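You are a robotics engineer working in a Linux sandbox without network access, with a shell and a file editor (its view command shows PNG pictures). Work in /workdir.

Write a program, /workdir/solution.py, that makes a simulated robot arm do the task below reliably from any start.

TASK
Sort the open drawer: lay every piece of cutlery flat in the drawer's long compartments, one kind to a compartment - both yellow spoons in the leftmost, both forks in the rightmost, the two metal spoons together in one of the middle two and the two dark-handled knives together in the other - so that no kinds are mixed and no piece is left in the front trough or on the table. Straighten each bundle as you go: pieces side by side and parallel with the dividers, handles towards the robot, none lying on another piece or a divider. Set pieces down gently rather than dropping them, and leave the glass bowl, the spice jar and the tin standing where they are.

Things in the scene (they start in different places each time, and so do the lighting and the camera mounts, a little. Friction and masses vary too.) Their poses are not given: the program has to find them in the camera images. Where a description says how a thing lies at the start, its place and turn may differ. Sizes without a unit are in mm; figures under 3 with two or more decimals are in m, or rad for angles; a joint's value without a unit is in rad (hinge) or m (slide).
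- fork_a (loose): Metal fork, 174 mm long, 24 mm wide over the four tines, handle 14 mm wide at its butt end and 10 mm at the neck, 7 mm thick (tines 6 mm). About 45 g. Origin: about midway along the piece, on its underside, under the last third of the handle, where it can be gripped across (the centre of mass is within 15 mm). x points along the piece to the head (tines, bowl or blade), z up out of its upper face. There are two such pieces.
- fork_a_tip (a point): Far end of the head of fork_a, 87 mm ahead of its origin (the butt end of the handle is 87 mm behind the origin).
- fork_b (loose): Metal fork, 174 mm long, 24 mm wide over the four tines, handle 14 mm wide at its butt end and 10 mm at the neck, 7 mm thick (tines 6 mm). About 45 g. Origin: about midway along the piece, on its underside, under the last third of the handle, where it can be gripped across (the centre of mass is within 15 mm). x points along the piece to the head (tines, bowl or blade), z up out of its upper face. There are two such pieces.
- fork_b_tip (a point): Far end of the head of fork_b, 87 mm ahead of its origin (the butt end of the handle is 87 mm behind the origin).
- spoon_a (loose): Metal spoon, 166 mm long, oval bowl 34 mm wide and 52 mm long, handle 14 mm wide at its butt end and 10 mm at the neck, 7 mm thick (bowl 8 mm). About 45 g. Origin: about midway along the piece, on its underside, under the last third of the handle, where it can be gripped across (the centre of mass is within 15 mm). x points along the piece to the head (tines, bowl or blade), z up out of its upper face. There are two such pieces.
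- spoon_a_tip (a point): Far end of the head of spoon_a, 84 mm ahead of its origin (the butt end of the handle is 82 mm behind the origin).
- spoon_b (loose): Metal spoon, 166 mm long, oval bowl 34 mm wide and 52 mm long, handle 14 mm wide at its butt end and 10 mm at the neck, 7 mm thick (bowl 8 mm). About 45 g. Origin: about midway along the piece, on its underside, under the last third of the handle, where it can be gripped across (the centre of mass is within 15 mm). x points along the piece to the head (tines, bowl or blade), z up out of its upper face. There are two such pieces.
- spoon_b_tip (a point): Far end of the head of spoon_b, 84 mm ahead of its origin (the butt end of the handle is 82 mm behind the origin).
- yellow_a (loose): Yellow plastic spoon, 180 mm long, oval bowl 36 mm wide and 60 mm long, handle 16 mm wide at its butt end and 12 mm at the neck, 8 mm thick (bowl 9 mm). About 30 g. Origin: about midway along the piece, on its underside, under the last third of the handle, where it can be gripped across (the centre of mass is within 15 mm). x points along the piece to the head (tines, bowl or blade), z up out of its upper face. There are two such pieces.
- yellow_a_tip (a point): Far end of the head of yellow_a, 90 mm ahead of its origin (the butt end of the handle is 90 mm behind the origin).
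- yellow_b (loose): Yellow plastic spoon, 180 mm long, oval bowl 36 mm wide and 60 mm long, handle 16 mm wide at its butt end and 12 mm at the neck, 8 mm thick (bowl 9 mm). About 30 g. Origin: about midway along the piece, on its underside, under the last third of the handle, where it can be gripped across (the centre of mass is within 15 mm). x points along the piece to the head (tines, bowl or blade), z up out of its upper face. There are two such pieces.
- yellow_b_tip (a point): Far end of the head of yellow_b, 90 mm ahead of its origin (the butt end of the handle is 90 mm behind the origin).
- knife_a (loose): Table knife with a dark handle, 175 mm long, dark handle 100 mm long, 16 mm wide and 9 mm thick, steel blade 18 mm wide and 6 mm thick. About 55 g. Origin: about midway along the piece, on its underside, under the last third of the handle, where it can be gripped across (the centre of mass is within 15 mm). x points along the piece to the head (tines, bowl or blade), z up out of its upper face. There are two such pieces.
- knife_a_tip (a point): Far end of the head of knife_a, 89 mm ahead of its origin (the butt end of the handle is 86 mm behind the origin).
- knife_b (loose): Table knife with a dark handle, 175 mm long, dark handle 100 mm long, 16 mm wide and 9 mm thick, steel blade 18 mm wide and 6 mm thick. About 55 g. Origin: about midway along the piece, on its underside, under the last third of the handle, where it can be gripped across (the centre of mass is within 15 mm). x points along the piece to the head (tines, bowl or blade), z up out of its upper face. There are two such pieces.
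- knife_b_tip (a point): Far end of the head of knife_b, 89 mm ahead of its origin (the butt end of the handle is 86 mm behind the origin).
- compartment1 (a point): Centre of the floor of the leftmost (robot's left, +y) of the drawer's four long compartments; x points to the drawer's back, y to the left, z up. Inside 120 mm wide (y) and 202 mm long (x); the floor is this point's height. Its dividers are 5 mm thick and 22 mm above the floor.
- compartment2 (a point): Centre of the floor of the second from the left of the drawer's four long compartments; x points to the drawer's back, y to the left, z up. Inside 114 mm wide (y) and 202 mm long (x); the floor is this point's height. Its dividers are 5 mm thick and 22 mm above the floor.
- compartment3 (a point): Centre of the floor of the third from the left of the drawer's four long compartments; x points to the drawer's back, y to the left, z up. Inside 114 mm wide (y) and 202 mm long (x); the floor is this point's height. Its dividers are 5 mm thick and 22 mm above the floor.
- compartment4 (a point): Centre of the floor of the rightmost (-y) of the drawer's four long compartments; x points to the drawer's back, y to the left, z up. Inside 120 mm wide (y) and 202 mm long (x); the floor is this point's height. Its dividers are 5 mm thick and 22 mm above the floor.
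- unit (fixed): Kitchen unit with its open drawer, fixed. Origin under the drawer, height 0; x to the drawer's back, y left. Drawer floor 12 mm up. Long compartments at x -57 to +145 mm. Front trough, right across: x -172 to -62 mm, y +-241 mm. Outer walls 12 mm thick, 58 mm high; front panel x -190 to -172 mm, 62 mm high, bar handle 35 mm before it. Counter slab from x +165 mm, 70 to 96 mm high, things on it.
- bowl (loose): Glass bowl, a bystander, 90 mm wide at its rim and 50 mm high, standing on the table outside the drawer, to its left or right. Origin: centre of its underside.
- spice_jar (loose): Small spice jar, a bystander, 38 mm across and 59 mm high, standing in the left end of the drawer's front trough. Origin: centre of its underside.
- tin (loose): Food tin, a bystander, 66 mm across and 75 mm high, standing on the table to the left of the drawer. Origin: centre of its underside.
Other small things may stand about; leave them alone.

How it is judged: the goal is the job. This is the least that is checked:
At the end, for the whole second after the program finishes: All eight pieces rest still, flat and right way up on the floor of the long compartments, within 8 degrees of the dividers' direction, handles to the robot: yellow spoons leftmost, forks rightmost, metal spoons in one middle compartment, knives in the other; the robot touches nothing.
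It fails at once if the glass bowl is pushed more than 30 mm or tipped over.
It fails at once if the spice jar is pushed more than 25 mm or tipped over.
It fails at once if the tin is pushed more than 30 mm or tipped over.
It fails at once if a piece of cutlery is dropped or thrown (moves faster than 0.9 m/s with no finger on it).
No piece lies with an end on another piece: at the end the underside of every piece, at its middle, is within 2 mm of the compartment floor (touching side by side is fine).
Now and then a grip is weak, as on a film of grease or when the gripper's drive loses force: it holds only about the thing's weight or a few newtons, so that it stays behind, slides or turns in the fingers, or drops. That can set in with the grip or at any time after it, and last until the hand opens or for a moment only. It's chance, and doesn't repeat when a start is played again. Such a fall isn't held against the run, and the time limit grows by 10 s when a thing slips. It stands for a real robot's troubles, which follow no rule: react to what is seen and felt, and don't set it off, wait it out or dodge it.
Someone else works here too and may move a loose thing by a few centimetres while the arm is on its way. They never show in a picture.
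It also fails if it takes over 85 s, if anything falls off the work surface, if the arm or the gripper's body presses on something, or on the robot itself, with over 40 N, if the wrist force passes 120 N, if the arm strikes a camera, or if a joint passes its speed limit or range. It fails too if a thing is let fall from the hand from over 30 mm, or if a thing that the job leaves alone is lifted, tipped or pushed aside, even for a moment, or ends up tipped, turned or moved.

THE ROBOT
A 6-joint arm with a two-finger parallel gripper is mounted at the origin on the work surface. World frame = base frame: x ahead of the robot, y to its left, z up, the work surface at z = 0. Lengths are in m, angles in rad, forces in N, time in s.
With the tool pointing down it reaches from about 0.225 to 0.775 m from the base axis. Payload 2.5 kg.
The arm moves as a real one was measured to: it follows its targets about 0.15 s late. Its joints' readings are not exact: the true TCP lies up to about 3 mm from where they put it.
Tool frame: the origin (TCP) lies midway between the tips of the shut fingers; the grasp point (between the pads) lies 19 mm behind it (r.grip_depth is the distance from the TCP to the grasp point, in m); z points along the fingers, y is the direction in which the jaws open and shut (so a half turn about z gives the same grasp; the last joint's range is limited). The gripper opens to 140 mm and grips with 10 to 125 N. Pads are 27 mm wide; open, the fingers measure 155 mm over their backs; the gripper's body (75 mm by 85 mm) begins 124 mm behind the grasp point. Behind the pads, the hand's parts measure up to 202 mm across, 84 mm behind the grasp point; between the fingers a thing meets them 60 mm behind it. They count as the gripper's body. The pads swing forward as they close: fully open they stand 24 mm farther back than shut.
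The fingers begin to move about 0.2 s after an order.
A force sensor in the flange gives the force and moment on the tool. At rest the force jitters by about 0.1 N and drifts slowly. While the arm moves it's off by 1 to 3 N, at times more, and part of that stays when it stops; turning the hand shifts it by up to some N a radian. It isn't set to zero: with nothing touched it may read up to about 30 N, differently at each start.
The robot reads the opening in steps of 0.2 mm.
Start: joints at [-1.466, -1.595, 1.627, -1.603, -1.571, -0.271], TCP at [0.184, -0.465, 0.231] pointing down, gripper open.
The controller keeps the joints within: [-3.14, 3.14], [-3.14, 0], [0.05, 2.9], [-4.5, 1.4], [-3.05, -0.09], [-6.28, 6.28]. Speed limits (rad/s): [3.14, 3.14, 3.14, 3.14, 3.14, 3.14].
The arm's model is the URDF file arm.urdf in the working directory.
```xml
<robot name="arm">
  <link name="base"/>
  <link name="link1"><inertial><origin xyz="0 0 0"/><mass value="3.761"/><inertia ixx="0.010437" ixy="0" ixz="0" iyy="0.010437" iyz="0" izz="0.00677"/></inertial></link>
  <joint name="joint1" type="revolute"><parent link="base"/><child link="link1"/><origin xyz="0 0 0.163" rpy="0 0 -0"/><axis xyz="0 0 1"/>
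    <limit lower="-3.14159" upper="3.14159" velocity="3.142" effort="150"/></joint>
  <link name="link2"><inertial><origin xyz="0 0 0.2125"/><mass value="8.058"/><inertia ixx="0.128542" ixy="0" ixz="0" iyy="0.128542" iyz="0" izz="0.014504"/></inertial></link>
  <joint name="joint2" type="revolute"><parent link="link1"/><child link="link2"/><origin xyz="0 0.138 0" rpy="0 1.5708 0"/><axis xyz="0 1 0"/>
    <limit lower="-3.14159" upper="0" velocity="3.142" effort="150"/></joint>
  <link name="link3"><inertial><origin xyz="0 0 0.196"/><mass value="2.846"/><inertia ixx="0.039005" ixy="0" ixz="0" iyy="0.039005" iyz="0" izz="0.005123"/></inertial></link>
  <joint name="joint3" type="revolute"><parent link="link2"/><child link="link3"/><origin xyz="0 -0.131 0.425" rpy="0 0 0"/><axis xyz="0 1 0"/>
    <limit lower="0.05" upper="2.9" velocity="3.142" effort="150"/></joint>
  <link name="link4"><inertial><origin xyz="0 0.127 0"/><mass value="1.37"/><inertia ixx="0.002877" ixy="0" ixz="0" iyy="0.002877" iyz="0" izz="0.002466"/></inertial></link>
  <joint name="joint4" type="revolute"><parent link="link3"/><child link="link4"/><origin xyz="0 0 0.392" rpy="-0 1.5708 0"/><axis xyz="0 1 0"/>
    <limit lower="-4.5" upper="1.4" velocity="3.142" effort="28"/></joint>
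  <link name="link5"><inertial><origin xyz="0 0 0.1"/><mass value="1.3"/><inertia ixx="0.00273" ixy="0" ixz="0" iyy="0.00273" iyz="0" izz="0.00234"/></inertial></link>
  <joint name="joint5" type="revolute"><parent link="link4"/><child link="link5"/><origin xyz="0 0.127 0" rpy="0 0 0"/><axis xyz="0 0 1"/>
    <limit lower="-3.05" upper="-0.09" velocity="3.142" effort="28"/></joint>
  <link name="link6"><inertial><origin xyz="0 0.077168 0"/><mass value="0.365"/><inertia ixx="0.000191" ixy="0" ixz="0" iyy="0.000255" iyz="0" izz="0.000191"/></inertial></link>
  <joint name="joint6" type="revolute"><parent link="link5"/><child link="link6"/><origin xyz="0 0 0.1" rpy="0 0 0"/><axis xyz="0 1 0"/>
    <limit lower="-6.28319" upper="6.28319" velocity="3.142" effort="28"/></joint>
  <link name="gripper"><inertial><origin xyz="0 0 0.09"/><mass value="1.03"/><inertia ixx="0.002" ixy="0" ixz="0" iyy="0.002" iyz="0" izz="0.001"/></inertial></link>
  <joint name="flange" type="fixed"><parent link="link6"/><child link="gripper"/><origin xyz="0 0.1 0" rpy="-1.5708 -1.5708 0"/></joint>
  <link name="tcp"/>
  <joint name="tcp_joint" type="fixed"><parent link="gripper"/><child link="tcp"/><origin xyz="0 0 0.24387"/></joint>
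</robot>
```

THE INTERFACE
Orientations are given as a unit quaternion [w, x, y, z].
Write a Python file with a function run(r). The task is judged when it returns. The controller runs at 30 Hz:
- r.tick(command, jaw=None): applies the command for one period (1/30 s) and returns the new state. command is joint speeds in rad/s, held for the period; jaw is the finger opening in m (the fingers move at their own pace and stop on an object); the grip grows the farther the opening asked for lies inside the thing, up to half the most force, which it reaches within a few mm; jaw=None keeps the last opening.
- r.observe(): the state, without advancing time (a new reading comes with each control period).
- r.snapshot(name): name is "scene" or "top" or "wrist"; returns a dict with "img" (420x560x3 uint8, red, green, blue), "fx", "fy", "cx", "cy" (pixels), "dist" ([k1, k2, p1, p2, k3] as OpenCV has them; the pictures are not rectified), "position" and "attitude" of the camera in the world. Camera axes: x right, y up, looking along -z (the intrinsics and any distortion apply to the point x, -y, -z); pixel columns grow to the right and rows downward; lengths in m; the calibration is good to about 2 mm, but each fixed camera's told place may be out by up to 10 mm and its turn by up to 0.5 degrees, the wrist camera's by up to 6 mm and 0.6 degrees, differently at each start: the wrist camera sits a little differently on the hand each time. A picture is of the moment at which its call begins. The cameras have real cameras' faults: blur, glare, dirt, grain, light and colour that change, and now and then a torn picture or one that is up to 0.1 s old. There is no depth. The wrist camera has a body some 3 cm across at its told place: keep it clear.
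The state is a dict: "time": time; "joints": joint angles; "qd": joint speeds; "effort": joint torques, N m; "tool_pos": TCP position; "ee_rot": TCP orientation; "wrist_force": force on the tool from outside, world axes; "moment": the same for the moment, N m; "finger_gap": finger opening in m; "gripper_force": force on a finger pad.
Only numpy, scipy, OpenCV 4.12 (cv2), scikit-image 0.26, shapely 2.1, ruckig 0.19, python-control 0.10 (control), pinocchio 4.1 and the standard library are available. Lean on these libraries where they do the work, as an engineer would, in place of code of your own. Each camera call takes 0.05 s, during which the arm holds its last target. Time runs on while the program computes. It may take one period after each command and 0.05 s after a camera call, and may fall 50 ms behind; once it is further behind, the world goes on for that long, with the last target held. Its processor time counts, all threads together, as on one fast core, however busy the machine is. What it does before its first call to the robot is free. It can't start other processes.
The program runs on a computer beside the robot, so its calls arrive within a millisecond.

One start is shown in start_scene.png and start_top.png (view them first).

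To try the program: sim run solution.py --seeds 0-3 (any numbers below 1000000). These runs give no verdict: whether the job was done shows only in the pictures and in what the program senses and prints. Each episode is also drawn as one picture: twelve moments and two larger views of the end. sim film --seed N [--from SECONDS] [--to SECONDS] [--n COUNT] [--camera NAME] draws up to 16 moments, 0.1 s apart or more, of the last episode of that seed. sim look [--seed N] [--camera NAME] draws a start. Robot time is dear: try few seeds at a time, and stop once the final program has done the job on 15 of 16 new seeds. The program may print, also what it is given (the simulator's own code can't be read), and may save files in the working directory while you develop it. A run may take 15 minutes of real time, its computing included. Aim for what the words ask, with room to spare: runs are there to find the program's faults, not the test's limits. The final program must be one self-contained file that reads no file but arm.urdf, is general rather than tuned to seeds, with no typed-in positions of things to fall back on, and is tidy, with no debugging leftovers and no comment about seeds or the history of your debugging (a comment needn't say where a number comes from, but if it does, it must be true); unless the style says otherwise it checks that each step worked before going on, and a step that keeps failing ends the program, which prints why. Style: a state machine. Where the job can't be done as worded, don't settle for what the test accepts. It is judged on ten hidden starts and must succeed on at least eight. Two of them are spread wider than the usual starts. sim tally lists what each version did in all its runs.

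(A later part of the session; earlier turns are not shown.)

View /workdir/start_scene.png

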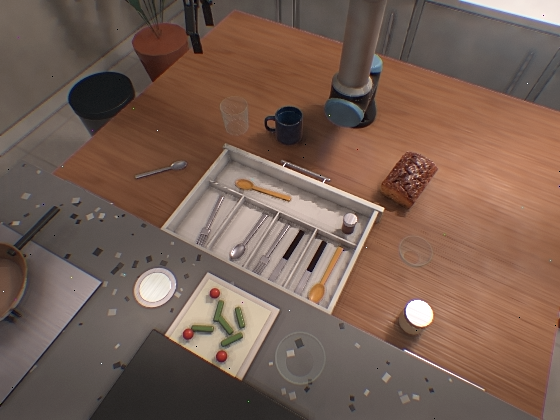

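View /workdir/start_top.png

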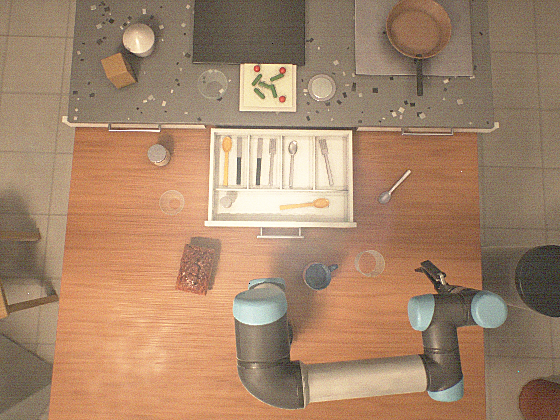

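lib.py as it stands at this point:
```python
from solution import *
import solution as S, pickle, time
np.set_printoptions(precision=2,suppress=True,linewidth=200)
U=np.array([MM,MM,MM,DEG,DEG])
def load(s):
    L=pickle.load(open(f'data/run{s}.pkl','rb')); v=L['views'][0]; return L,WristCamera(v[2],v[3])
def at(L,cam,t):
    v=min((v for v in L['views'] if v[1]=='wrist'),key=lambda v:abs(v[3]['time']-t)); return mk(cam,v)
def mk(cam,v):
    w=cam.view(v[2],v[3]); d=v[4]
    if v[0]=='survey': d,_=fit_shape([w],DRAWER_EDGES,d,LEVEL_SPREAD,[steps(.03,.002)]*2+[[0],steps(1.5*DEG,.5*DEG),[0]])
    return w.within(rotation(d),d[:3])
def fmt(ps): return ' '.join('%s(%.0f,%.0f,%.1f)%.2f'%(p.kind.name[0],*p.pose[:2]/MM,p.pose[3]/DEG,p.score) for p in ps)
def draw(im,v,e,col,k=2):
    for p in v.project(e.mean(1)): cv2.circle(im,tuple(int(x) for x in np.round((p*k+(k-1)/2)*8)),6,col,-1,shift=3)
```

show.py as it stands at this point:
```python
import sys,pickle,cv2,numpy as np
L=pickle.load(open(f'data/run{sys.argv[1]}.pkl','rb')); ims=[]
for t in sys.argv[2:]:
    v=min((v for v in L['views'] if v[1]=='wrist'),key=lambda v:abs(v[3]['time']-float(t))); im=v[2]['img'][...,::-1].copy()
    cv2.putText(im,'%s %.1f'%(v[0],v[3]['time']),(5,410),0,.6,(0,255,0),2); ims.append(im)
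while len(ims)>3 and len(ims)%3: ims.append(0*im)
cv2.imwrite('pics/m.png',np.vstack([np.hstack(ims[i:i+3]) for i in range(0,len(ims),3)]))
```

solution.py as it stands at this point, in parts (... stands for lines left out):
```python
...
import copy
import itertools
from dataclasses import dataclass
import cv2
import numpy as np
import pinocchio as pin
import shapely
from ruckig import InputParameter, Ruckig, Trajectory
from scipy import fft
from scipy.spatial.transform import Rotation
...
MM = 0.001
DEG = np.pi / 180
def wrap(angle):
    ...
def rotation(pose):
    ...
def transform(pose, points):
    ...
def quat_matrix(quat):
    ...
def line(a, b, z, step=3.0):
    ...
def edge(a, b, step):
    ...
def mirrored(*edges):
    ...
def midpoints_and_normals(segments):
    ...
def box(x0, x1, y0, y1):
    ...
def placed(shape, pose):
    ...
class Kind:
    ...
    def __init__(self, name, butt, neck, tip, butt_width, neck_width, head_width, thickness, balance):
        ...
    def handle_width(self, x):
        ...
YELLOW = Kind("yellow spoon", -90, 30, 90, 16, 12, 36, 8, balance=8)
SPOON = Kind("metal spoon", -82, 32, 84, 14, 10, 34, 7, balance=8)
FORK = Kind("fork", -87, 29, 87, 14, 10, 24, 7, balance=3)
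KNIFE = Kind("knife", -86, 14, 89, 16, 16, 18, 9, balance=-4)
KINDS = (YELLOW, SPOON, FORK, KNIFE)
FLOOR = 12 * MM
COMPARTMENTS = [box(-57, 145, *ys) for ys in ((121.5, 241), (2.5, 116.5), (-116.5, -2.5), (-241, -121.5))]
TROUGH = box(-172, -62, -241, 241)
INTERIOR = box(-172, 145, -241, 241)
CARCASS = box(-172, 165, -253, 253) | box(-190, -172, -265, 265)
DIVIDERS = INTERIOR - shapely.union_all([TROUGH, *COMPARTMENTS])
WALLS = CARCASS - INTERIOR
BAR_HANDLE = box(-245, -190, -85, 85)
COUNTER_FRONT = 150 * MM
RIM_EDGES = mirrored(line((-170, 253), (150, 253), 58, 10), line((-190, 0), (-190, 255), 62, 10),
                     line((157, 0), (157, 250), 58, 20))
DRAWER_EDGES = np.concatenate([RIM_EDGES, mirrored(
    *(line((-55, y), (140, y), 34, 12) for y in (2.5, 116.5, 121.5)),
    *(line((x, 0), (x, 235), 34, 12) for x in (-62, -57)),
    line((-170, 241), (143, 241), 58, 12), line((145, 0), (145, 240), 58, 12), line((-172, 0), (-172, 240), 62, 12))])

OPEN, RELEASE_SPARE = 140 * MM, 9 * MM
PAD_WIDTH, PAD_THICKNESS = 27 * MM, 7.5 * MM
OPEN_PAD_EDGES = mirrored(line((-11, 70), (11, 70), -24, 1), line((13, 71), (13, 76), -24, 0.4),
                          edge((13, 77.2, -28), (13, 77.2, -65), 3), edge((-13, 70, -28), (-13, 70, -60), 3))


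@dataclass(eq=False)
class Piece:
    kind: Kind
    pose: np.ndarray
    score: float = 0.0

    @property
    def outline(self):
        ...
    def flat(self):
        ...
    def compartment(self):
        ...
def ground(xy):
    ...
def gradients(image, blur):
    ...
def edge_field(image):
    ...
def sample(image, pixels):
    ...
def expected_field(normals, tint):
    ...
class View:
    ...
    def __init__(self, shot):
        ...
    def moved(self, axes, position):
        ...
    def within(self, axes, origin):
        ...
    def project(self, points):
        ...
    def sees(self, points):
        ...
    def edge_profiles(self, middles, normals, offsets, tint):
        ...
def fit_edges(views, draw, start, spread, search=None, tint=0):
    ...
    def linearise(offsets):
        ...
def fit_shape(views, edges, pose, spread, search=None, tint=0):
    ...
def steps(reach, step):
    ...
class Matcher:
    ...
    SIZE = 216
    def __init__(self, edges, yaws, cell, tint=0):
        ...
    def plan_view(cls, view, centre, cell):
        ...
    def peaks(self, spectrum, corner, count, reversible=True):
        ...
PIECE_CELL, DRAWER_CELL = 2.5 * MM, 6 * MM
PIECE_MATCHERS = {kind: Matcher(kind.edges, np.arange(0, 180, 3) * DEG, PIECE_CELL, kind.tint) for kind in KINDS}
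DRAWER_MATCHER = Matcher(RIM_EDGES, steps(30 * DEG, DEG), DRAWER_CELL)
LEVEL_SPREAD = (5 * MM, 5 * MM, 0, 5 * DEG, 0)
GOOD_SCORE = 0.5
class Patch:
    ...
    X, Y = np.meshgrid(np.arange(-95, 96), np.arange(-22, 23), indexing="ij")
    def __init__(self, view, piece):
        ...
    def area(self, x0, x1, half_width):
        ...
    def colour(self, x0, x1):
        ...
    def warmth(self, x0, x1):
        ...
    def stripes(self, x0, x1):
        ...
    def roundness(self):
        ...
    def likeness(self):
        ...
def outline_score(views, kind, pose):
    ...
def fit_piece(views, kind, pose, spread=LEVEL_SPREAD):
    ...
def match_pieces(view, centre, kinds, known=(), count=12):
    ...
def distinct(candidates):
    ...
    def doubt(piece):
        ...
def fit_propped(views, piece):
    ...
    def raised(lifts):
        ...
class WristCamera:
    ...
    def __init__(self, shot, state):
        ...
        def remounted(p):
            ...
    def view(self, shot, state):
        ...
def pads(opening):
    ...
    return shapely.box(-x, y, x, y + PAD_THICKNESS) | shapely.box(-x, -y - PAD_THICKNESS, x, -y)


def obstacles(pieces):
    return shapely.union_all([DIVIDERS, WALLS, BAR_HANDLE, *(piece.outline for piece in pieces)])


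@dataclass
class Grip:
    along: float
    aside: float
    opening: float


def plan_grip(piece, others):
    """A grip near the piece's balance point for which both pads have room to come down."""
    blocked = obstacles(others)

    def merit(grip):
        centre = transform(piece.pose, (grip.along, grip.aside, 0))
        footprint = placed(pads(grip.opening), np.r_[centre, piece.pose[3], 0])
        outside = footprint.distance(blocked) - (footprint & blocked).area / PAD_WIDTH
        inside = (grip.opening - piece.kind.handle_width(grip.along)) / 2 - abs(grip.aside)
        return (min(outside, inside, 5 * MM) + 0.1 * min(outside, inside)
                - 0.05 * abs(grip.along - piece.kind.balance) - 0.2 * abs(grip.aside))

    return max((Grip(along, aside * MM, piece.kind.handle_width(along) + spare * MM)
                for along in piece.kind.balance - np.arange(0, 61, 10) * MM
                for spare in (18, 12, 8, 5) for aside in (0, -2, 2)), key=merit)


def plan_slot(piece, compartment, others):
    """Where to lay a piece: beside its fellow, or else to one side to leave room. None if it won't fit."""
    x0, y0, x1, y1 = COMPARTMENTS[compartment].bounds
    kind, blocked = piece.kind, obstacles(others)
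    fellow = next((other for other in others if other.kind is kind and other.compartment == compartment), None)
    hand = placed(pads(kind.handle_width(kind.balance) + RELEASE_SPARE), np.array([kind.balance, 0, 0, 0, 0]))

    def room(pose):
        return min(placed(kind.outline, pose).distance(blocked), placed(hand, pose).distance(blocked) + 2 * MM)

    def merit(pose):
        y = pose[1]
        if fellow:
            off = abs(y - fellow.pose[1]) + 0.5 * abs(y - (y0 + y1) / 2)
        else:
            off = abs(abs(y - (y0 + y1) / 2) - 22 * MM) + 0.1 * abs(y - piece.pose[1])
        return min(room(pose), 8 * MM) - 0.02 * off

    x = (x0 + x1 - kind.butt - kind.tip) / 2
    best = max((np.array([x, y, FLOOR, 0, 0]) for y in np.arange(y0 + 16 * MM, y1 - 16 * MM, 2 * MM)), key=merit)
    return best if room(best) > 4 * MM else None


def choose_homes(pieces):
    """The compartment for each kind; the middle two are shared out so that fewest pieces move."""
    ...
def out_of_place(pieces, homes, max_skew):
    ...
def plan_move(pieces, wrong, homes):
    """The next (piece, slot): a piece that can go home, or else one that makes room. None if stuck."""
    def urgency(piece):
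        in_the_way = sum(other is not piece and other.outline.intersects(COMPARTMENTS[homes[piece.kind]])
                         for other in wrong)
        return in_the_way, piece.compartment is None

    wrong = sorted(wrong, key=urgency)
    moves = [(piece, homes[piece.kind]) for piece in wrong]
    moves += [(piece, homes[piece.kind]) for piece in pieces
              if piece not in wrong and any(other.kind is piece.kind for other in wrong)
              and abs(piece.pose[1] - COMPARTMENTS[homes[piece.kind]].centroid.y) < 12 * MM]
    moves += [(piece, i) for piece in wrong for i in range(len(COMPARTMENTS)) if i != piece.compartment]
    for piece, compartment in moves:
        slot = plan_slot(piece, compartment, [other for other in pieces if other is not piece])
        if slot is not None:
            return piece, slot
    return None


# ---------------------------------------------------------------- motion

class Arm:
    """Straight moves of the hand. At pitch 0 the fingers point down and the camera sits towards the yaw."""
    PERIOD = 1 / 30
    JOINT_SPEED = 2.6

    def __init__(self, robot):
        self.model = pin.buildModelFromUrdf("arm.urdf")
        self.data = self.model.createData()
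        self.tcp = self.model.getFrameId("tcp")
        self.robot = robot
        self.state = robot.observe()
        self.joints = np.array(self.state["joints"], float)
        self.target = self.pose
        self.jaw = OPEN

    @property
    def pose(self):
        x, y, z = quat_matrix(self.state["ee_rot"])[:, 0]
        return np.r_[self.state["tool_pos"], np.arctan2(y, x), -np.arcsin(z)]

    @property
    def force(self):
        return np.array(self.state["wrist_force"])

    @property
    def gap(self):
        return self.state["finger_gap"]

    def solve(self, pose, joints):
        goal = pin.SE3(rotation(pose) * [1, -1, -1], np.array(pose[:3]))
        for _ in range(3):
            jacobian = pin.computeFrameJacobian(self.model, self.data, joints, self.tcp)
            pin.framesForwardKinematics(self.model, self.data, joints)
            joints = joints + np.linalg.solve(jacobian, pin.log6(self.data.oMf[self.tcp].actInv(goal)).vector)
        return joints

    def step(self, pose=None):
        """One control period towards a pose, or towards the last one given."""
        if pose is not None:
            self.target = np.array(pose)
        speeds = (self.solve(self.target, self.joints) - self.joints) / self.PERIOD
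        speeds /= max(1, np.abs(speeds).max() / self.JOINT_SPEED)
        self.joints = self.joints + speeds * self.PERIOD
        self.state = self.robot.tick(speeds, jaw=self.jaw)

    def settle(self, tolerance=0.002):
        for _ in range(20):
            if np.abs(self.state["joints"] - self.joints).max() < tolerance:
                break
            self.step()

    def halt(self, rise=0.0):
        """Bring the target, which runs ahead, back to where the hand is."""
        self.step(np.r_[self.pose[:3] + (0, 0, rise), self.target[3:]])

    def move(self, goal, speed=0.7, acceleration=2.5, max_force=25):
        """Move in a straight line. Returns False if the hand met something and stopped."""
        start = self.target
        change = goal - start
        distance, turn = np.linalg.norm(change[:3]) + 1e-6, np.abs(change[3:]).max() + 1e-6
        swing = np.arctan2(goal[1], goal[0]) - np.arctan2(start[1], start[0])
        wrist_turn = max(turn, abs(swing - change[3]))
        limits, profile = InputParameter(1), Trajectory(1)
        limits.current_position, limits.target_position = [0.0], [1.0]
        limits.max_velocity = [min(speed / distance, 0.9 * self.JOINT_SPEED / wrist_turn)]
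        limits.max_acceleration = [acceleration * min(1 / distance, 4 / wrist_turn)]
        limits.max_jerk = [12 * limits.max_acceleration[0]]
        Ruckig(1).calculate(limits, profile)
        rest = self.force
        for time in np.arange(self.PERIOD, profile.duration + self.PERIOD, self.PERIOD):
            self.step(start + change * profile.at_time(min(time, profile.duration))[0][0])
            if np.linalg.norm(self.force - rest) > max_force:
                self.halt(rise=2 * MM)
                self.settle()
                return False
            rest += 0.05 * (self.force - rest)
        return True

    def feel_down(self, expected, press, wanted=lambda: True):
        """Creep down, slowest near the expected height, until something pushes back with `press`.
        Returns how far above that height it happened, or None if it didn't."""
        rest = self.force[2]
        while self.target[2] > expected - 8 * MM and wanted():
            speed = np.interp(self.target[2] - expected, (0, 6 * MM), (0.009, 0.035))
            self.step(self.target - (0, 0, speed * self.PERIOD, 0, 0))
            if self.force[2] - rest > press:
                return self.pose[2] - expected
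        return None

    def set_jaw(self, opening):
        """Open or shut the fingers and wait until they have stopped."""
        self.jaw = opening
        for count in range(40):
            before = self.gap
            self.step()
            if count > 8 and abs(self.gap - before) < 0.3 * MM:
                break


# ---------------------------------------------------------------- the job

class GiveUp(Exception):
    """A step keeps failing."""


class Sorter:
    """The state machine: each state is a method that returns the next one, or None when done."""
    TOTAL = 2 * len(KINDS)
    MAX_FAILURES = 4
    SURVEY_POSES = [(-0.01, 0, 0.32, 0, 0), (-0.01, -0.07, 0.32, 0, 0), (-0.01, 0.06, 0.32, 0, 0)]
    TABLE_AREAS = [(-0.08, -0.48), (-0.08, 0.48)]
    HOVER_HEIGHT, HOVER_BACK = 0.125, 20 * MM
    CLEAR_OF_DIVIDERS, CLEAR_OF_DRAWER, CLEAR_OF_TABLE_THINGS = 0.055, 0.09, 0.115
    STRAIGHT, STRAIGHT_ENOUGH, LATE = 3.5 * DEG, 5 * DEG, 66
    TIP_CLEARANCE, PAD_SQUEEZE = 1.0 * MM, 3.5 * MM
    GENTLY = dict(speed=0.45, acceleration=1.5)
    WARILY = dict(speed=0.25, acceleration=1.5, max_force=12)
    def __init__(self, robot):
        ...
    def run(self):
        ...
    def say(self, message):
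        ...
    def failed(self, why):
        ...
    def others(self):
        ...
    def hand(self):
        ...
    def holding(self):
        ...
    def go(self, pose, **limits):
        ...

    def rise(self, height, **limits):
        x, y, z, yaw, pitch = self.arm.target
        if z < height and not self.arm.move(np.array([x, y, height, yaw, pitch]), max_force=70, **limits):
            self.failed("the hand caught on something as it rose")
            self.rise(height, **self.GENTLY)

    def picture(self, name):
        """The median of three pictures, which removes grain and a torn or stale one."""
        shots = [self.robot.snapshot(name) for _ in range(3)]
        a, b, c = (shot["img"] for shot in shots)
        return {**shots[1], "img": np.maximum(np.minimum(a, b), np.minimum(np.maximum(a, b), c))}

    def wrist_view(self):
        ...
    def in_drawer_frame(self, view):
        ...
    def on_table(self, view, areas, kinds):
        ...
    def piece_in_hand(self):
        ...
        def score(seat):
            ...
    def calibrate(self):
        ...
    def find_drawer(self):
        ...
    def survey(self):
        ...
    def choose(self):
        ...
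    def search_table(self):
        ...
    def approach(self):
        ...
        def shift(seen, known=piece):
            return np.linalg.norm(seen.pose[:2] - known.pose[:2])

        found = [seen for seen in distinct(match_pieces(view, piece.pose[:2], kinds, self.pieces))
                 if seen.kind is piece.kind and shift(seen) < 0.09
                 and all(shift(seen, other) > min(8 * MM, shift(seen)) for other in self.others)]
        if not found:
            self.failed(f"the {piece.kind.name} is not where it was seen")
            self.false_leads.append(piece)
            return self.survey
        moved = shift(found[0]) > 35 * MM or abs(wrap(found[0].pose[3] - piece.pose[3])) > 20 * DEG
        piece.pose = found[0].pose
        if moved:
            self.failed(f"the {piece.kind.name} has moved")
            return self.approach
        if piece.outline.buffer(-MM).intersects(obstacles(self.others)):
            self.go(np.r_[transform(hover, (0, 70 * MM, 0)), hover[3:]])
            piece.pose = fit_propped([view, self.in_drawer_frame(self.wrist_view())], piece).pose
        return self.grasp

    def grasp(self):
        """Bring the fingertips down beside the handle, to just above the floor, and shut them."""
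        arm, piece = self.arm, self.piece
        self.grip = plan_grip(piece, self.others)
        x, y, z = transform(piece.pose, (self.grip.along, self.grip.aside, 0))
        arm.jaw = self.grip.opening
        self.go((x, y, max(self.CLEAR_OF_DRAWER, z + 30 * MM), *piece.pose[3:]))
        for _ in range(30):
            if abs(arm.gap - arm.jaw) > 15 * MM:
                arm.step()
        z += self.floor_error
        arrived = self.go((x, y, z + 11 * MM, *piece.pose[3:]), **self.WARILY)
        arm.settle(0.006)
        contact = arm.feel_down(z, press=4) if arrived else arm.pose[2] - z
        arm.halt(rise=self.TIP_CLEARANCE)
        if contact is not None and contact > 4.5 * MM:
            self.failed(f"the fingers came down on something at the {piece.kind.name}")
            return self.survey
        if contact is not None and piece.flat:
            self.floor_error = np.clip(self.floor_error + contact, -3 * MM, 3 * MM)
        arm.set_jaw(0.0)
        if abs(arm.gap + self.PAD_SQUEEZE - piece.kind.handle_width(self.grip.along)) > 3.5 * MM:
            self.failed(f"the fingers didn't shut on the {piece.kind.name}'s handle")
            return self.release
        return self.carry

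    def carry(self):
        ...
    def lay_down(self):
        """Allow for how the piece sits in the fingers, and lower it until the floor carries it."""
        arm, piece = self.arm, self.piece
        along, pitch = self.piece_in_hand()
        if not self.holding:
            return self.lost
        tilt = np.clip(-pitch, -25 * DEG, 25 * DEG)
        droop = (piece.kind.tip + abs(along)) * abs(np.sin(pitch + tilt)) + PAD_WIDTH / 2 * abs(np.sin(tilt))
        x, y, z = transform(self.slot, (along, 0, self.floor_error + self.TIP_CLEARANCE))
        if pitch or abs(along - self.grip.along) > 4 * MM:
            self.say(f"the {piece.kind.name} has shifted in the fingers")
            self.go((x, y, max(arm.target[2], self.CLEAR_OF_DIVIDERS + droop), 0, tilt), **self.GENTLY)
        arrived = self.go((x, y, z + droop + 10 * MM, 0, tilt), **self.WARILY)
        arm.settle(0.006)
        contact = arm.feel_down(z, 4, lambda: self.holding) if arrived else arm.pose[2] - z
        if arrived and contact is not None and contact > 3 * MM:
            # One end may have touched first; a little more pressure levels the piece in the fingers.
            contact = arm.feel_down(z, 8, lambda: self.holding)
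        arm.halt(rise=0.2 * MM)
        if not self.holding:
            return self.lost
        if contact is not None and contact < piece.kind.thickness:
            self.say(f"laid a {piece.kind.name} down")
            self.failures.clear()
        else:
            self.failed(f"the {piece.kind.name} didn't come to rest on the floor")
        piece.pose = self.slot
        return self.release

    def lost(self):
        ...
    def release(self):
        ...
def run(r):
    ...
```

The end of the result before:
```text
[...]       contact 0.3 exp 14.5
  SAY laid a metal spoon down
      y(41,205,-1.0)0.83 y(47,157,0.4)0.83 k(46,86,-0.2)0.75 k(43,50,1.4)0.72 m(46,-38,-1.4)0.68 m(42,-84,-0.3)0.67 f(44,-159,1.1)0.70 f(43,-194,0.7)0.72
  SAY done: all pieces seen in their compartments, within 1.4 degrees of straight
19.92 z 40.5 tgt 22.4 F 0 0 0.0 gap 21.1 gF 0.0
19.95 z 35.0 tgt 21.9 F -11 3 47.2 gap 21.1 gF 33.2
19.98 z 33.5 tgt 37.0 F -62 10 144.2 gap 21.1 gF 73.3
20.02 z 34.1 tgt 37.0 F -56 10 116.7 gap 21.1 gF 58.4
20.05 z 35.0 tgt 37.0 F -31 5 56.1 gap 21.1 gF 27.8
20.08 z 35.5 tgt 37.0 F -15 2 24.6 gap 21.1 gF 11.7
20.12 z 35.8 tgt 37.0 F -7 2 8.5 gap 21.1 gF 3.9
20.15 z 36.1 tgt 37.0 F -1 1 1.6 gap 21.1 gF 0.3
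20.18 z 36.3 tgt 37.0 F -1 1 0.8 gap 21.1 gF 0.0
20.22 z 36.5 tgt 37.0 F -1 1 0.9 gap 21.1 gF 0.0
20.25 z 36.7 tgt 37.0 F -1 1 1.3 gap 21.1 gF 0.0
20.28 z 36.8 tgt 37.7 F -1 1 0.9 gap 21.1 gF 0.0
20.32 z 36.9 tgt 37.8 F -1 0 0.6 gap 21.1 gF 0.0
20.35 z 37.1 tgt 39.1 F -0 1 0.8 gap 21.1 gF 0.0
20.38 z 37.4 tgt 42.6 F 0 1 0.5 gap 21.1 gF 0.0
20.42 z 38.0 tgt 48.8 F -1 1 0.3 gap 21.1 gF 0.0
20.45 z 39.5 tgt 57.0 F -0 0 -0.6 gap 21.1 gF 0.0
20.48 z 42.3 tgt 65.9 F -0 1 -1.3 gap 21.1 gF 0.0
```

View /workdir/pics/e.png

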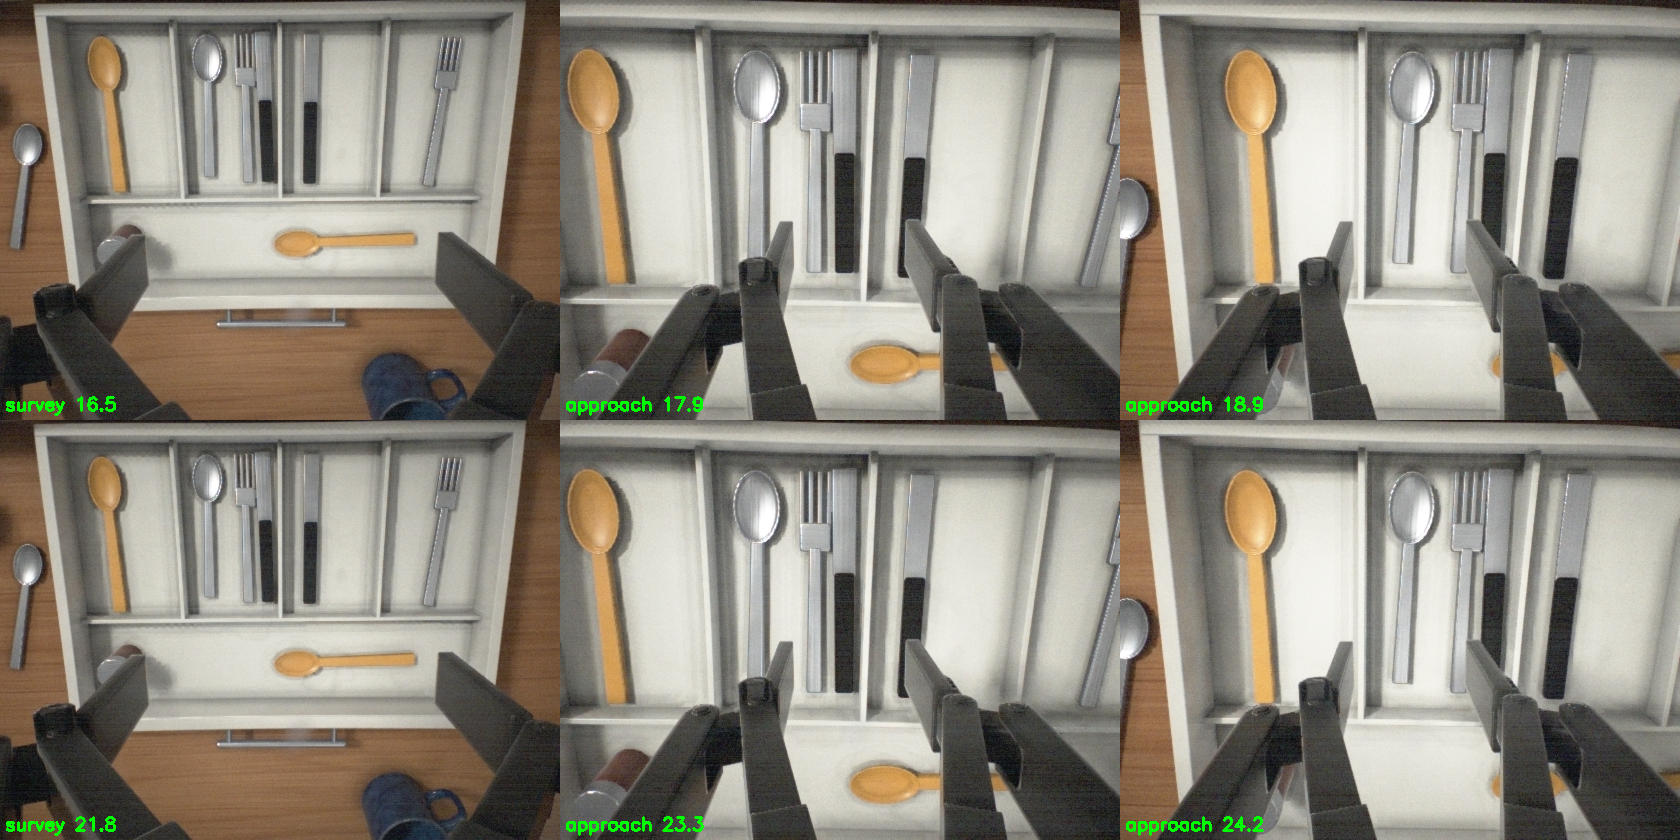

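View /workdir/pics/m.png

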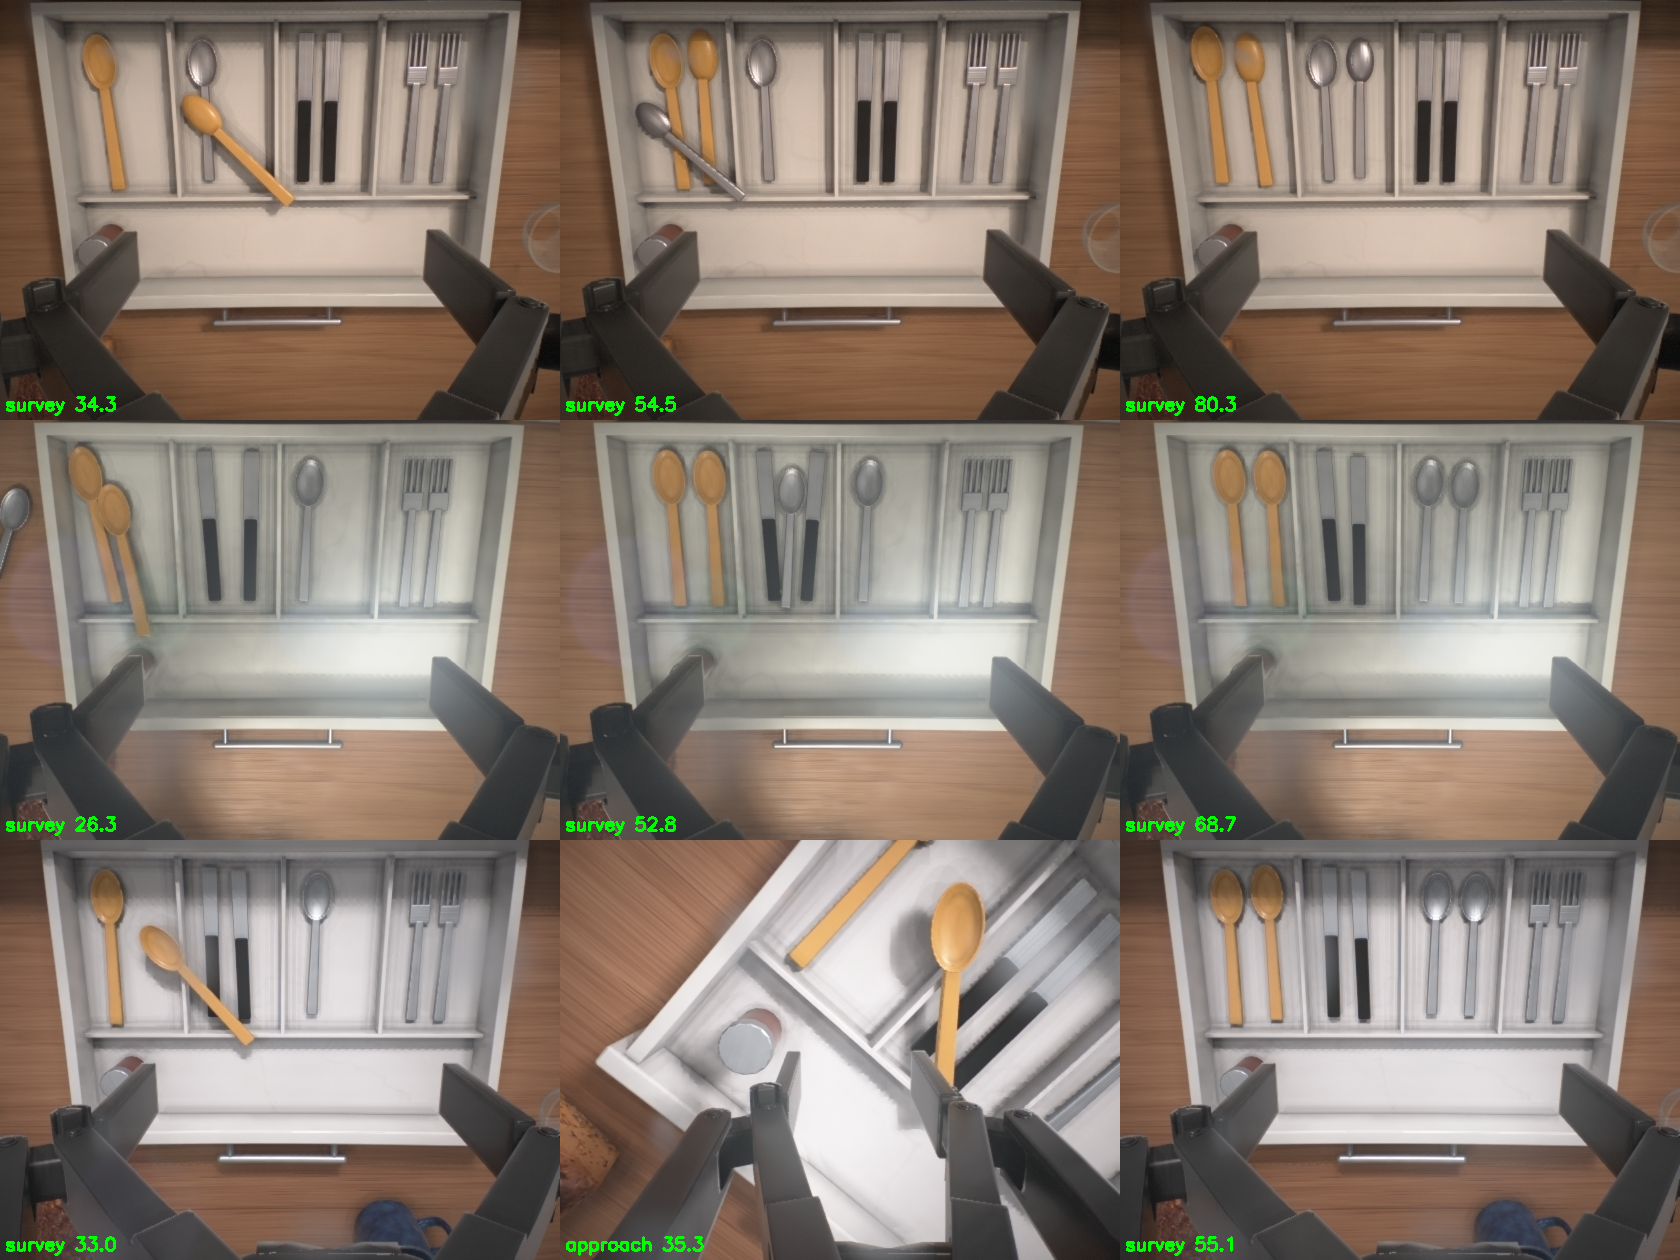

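```bash
cd /workdir; python3 - <<'E'
s=open('solution.py').read()
def rep(a,b):
    global s
    assert a in s,a
    s=s.replace(a,b)
a=s.index('@dataclass\nclass Grip'); b=s.index('def plan_slot')
s=s[:a]+'''class Grip:
    """Where the pads come down beside a piece's handle, and how much room they have there."""

    def __init__(self, piece, neighbours, along, aside, spare):
        self.along, self.aside = along, aside
        self.opening = piece.kind.handle_width(along) + spare
        self.centre = transform(piece.pose, (along, aside, 0))
        self.footprint = placed(pads(self.opening), np.r_[self.centre, piece.pose[3], 0])
        to_drawer, to_neighbours = self.clearance(FIXTURES), self.clearance(neighbours)
        self.room = min(spare / 2 - abs(aside), to_drawer - MM, to_neighbours + MM)
        self.merit = (min(self.room, 5 * MM) + 0.1 * self.room
                      - 0.05 * abs(along - piece.kind.balance) - 0.2 * abs(aside))

    def clearance(self, shape):
        if shape.is_empty:
            return np.inf
        return self.footprint.distance(shape) or -(self.footprint & shape).area / PAD_WIDTH

    @property
    def possible(self):
        return self.room > MM


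def plan_grip(piece, others):
    """The grip with most room that is still near the piece's balance point."""
    neighbours = shapely.union_all([other.outline for other in others])
    return max((Grip(piece, neighbours, piece.kind.balance - back * MM, aside * MM, spare * MM)
                for back in range(0, 61, 10) for aside in (0, -2, 2) for spare in (18, 12, 8, 5)),
               key=lambda grip: (grip.possible, grip.merit))


def plan_drag(piece, others):
    """How far to slide a piece sideways so that a pad fits on each side of it."""
    def merit(shift):
        moved = Piece(piece.kind, np.r_[transform(piece.pose, (0, shift, 0)), piece.pose[3:]])
        return (not moved.outline.intersects(FIXTURES),
                min(plan_grip(moved, []).room, 3 * MM) + 0.3 * plan_grip(moved, others).room - 0.02 * abs(shift))

    return max(np.array([-14, -7, 7, 14]) * MM, key=merit)


'''+s[b:]
rep("[DIVIDERS, WALLS, BAR_HANDLE, *(","[FIXTURES, *(")
rep("COUNTER_FRONT = 150 * MM\n","FIXTURES = DIVIDERS | WALLS | BAR_HANDLE\nDIVIDER_TOP, WALL_TOP = 34 * MM, 62 * MM\nCOUNTER_FRONT = 150 * MM\n")
rep("        return in_the_way, piece.compartment is None\n","""        hemmed_in = not plan_grip(piece, [other for other in pieces if other is not piece]).possible
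        on_top = piece.outline.buffer(-2 * MM).intersects(FIXTURES)
        return not on_top, hemmed_in, in_the_way, piece.compartment is None
""")
rep('''            piece.pose = fit_propped([view, self.in_drawer_frame(self.wrist_view())], piece).pose
        return self.grasp
''','''            pose = fit_propped([view, self.in_drawer_frame(self.wrist_view())], piece).pose
            if pose[2] > piece.pose[2] + 2 * MM or abs(pose[4]) > 3 * DEG:
                piece.pose = pose
        self.grip = plan_grip(piece, self.others)
        return self.drag if piece.flat and not self.grip.possible else self.grasp

    def drag(self):
        """Press the shut fingertips on a hemmed-in piece and slide it out to where it can be gripped."""
        piece = self.piece
        self.failed(f"no room for the fingers beside the {piece.kind.name}")
        shift = plan_drag(piece, self.others)
        start, end = (transform(piece.pose, (piece.kind.balance, np.sign(shift) * 4 * MM + y, piece.kind.thickness))
                      for y in (0, shift))
        contact = self.reach_down(start, 0.0, depth=5 * MM)
        self.arm.halt(rise=-0.2 * MM)
        if contact is not None and contact < 4.5 * MM:
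            self.go((*end[:2], self.arm.target[2], *piece.pose[3:]), speed=0.04, max_force=40)
            self.arm.settle()
        return self.survey
''')
a=s.index('        self.grip = plan_grip(piece, self.others)\n        x, y, z'); b=s.index('        arm.halt(rise=self.TIP_CLEARANCE)')
s=s[:a]+'''        contact = self.reach_down(self.grip.centre, self.grip.opening, depth=8 * MM if piece.flat else 3 * MM)
'''+s[b:]
rep('''    def picture(self''','''    def reach_down(self, point, opening, depth):
        """Lower the fingertips to a point on the piece, and at most `depth` beyond it, creeping past
        whatever is close. Returns how far above the point they met something, or None."""
        arm, (x, y, z), turn = self.arm, point, self.piece.pose[3:]
        footprint = placed(pads(opening), np.array([x, y, 0, turn[0], 0]))
        tops = [top for shape, top in ((DIVIDERS, DIVIDER_TOP), (WALLS | BAR_HANDLE, WALL_TOP))
                if footprint.distance(shape) < 6 * MM]
        creep_from = max([z + 5 * MM, *tops]) + 6 * MM + self.floor_error
        z += self.floor_error
        arm.jaw = opening
        self.go((x, y, max(self.CLEAR_OF_DRAWER, z + 30 * MM), *turn))
        for _ in range(30):
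            if abs(arm.gap - opening) > 15 * MM:
                arm.step()
        if not self.go((x, y, creep_from, *turn), **self.WARILY):
            return arm.pose[2] - z
        arm.settle(0.006)
        return arm.feel_down(z, 4, depth)

    def picture(self''')
rep("press, wanted=lambda: True)","press, depth=8 * MM, wanted=lambda: True)"); rep("expected - 8 * MM and","expected - depth and")
rep(", lambda: self.holding)",", wanted=lambda: self.holding)")
rep("0.055, 0.09, 0.115","0.055, 0.088, 0.105")
open('solution.py','w').write(s)
E
cat > an8.py <<'E'
from lib import *
L,cam=load(25); rows=[]
for t in (80.3,72.5,67.5):
    v=at(L,cam,t); X,Y=np.meshgrid(.15-np.arange(400)*.00025,.25-np.arange(1000)*.00025,indexing='ij')
    rows.append(cv2.remap(v.image,v.project(np.dstack([X,Y,0*X+.018])).astype(np.float32),None,cv2.INTER_CUBIC))
cv2.imwrite('pics/m.png',np.vstack(rows)[...,::-1])
E
python3 an8.py; cp data/run25.pkl data/run925.pkl
```

View /workdir/pics/m.png

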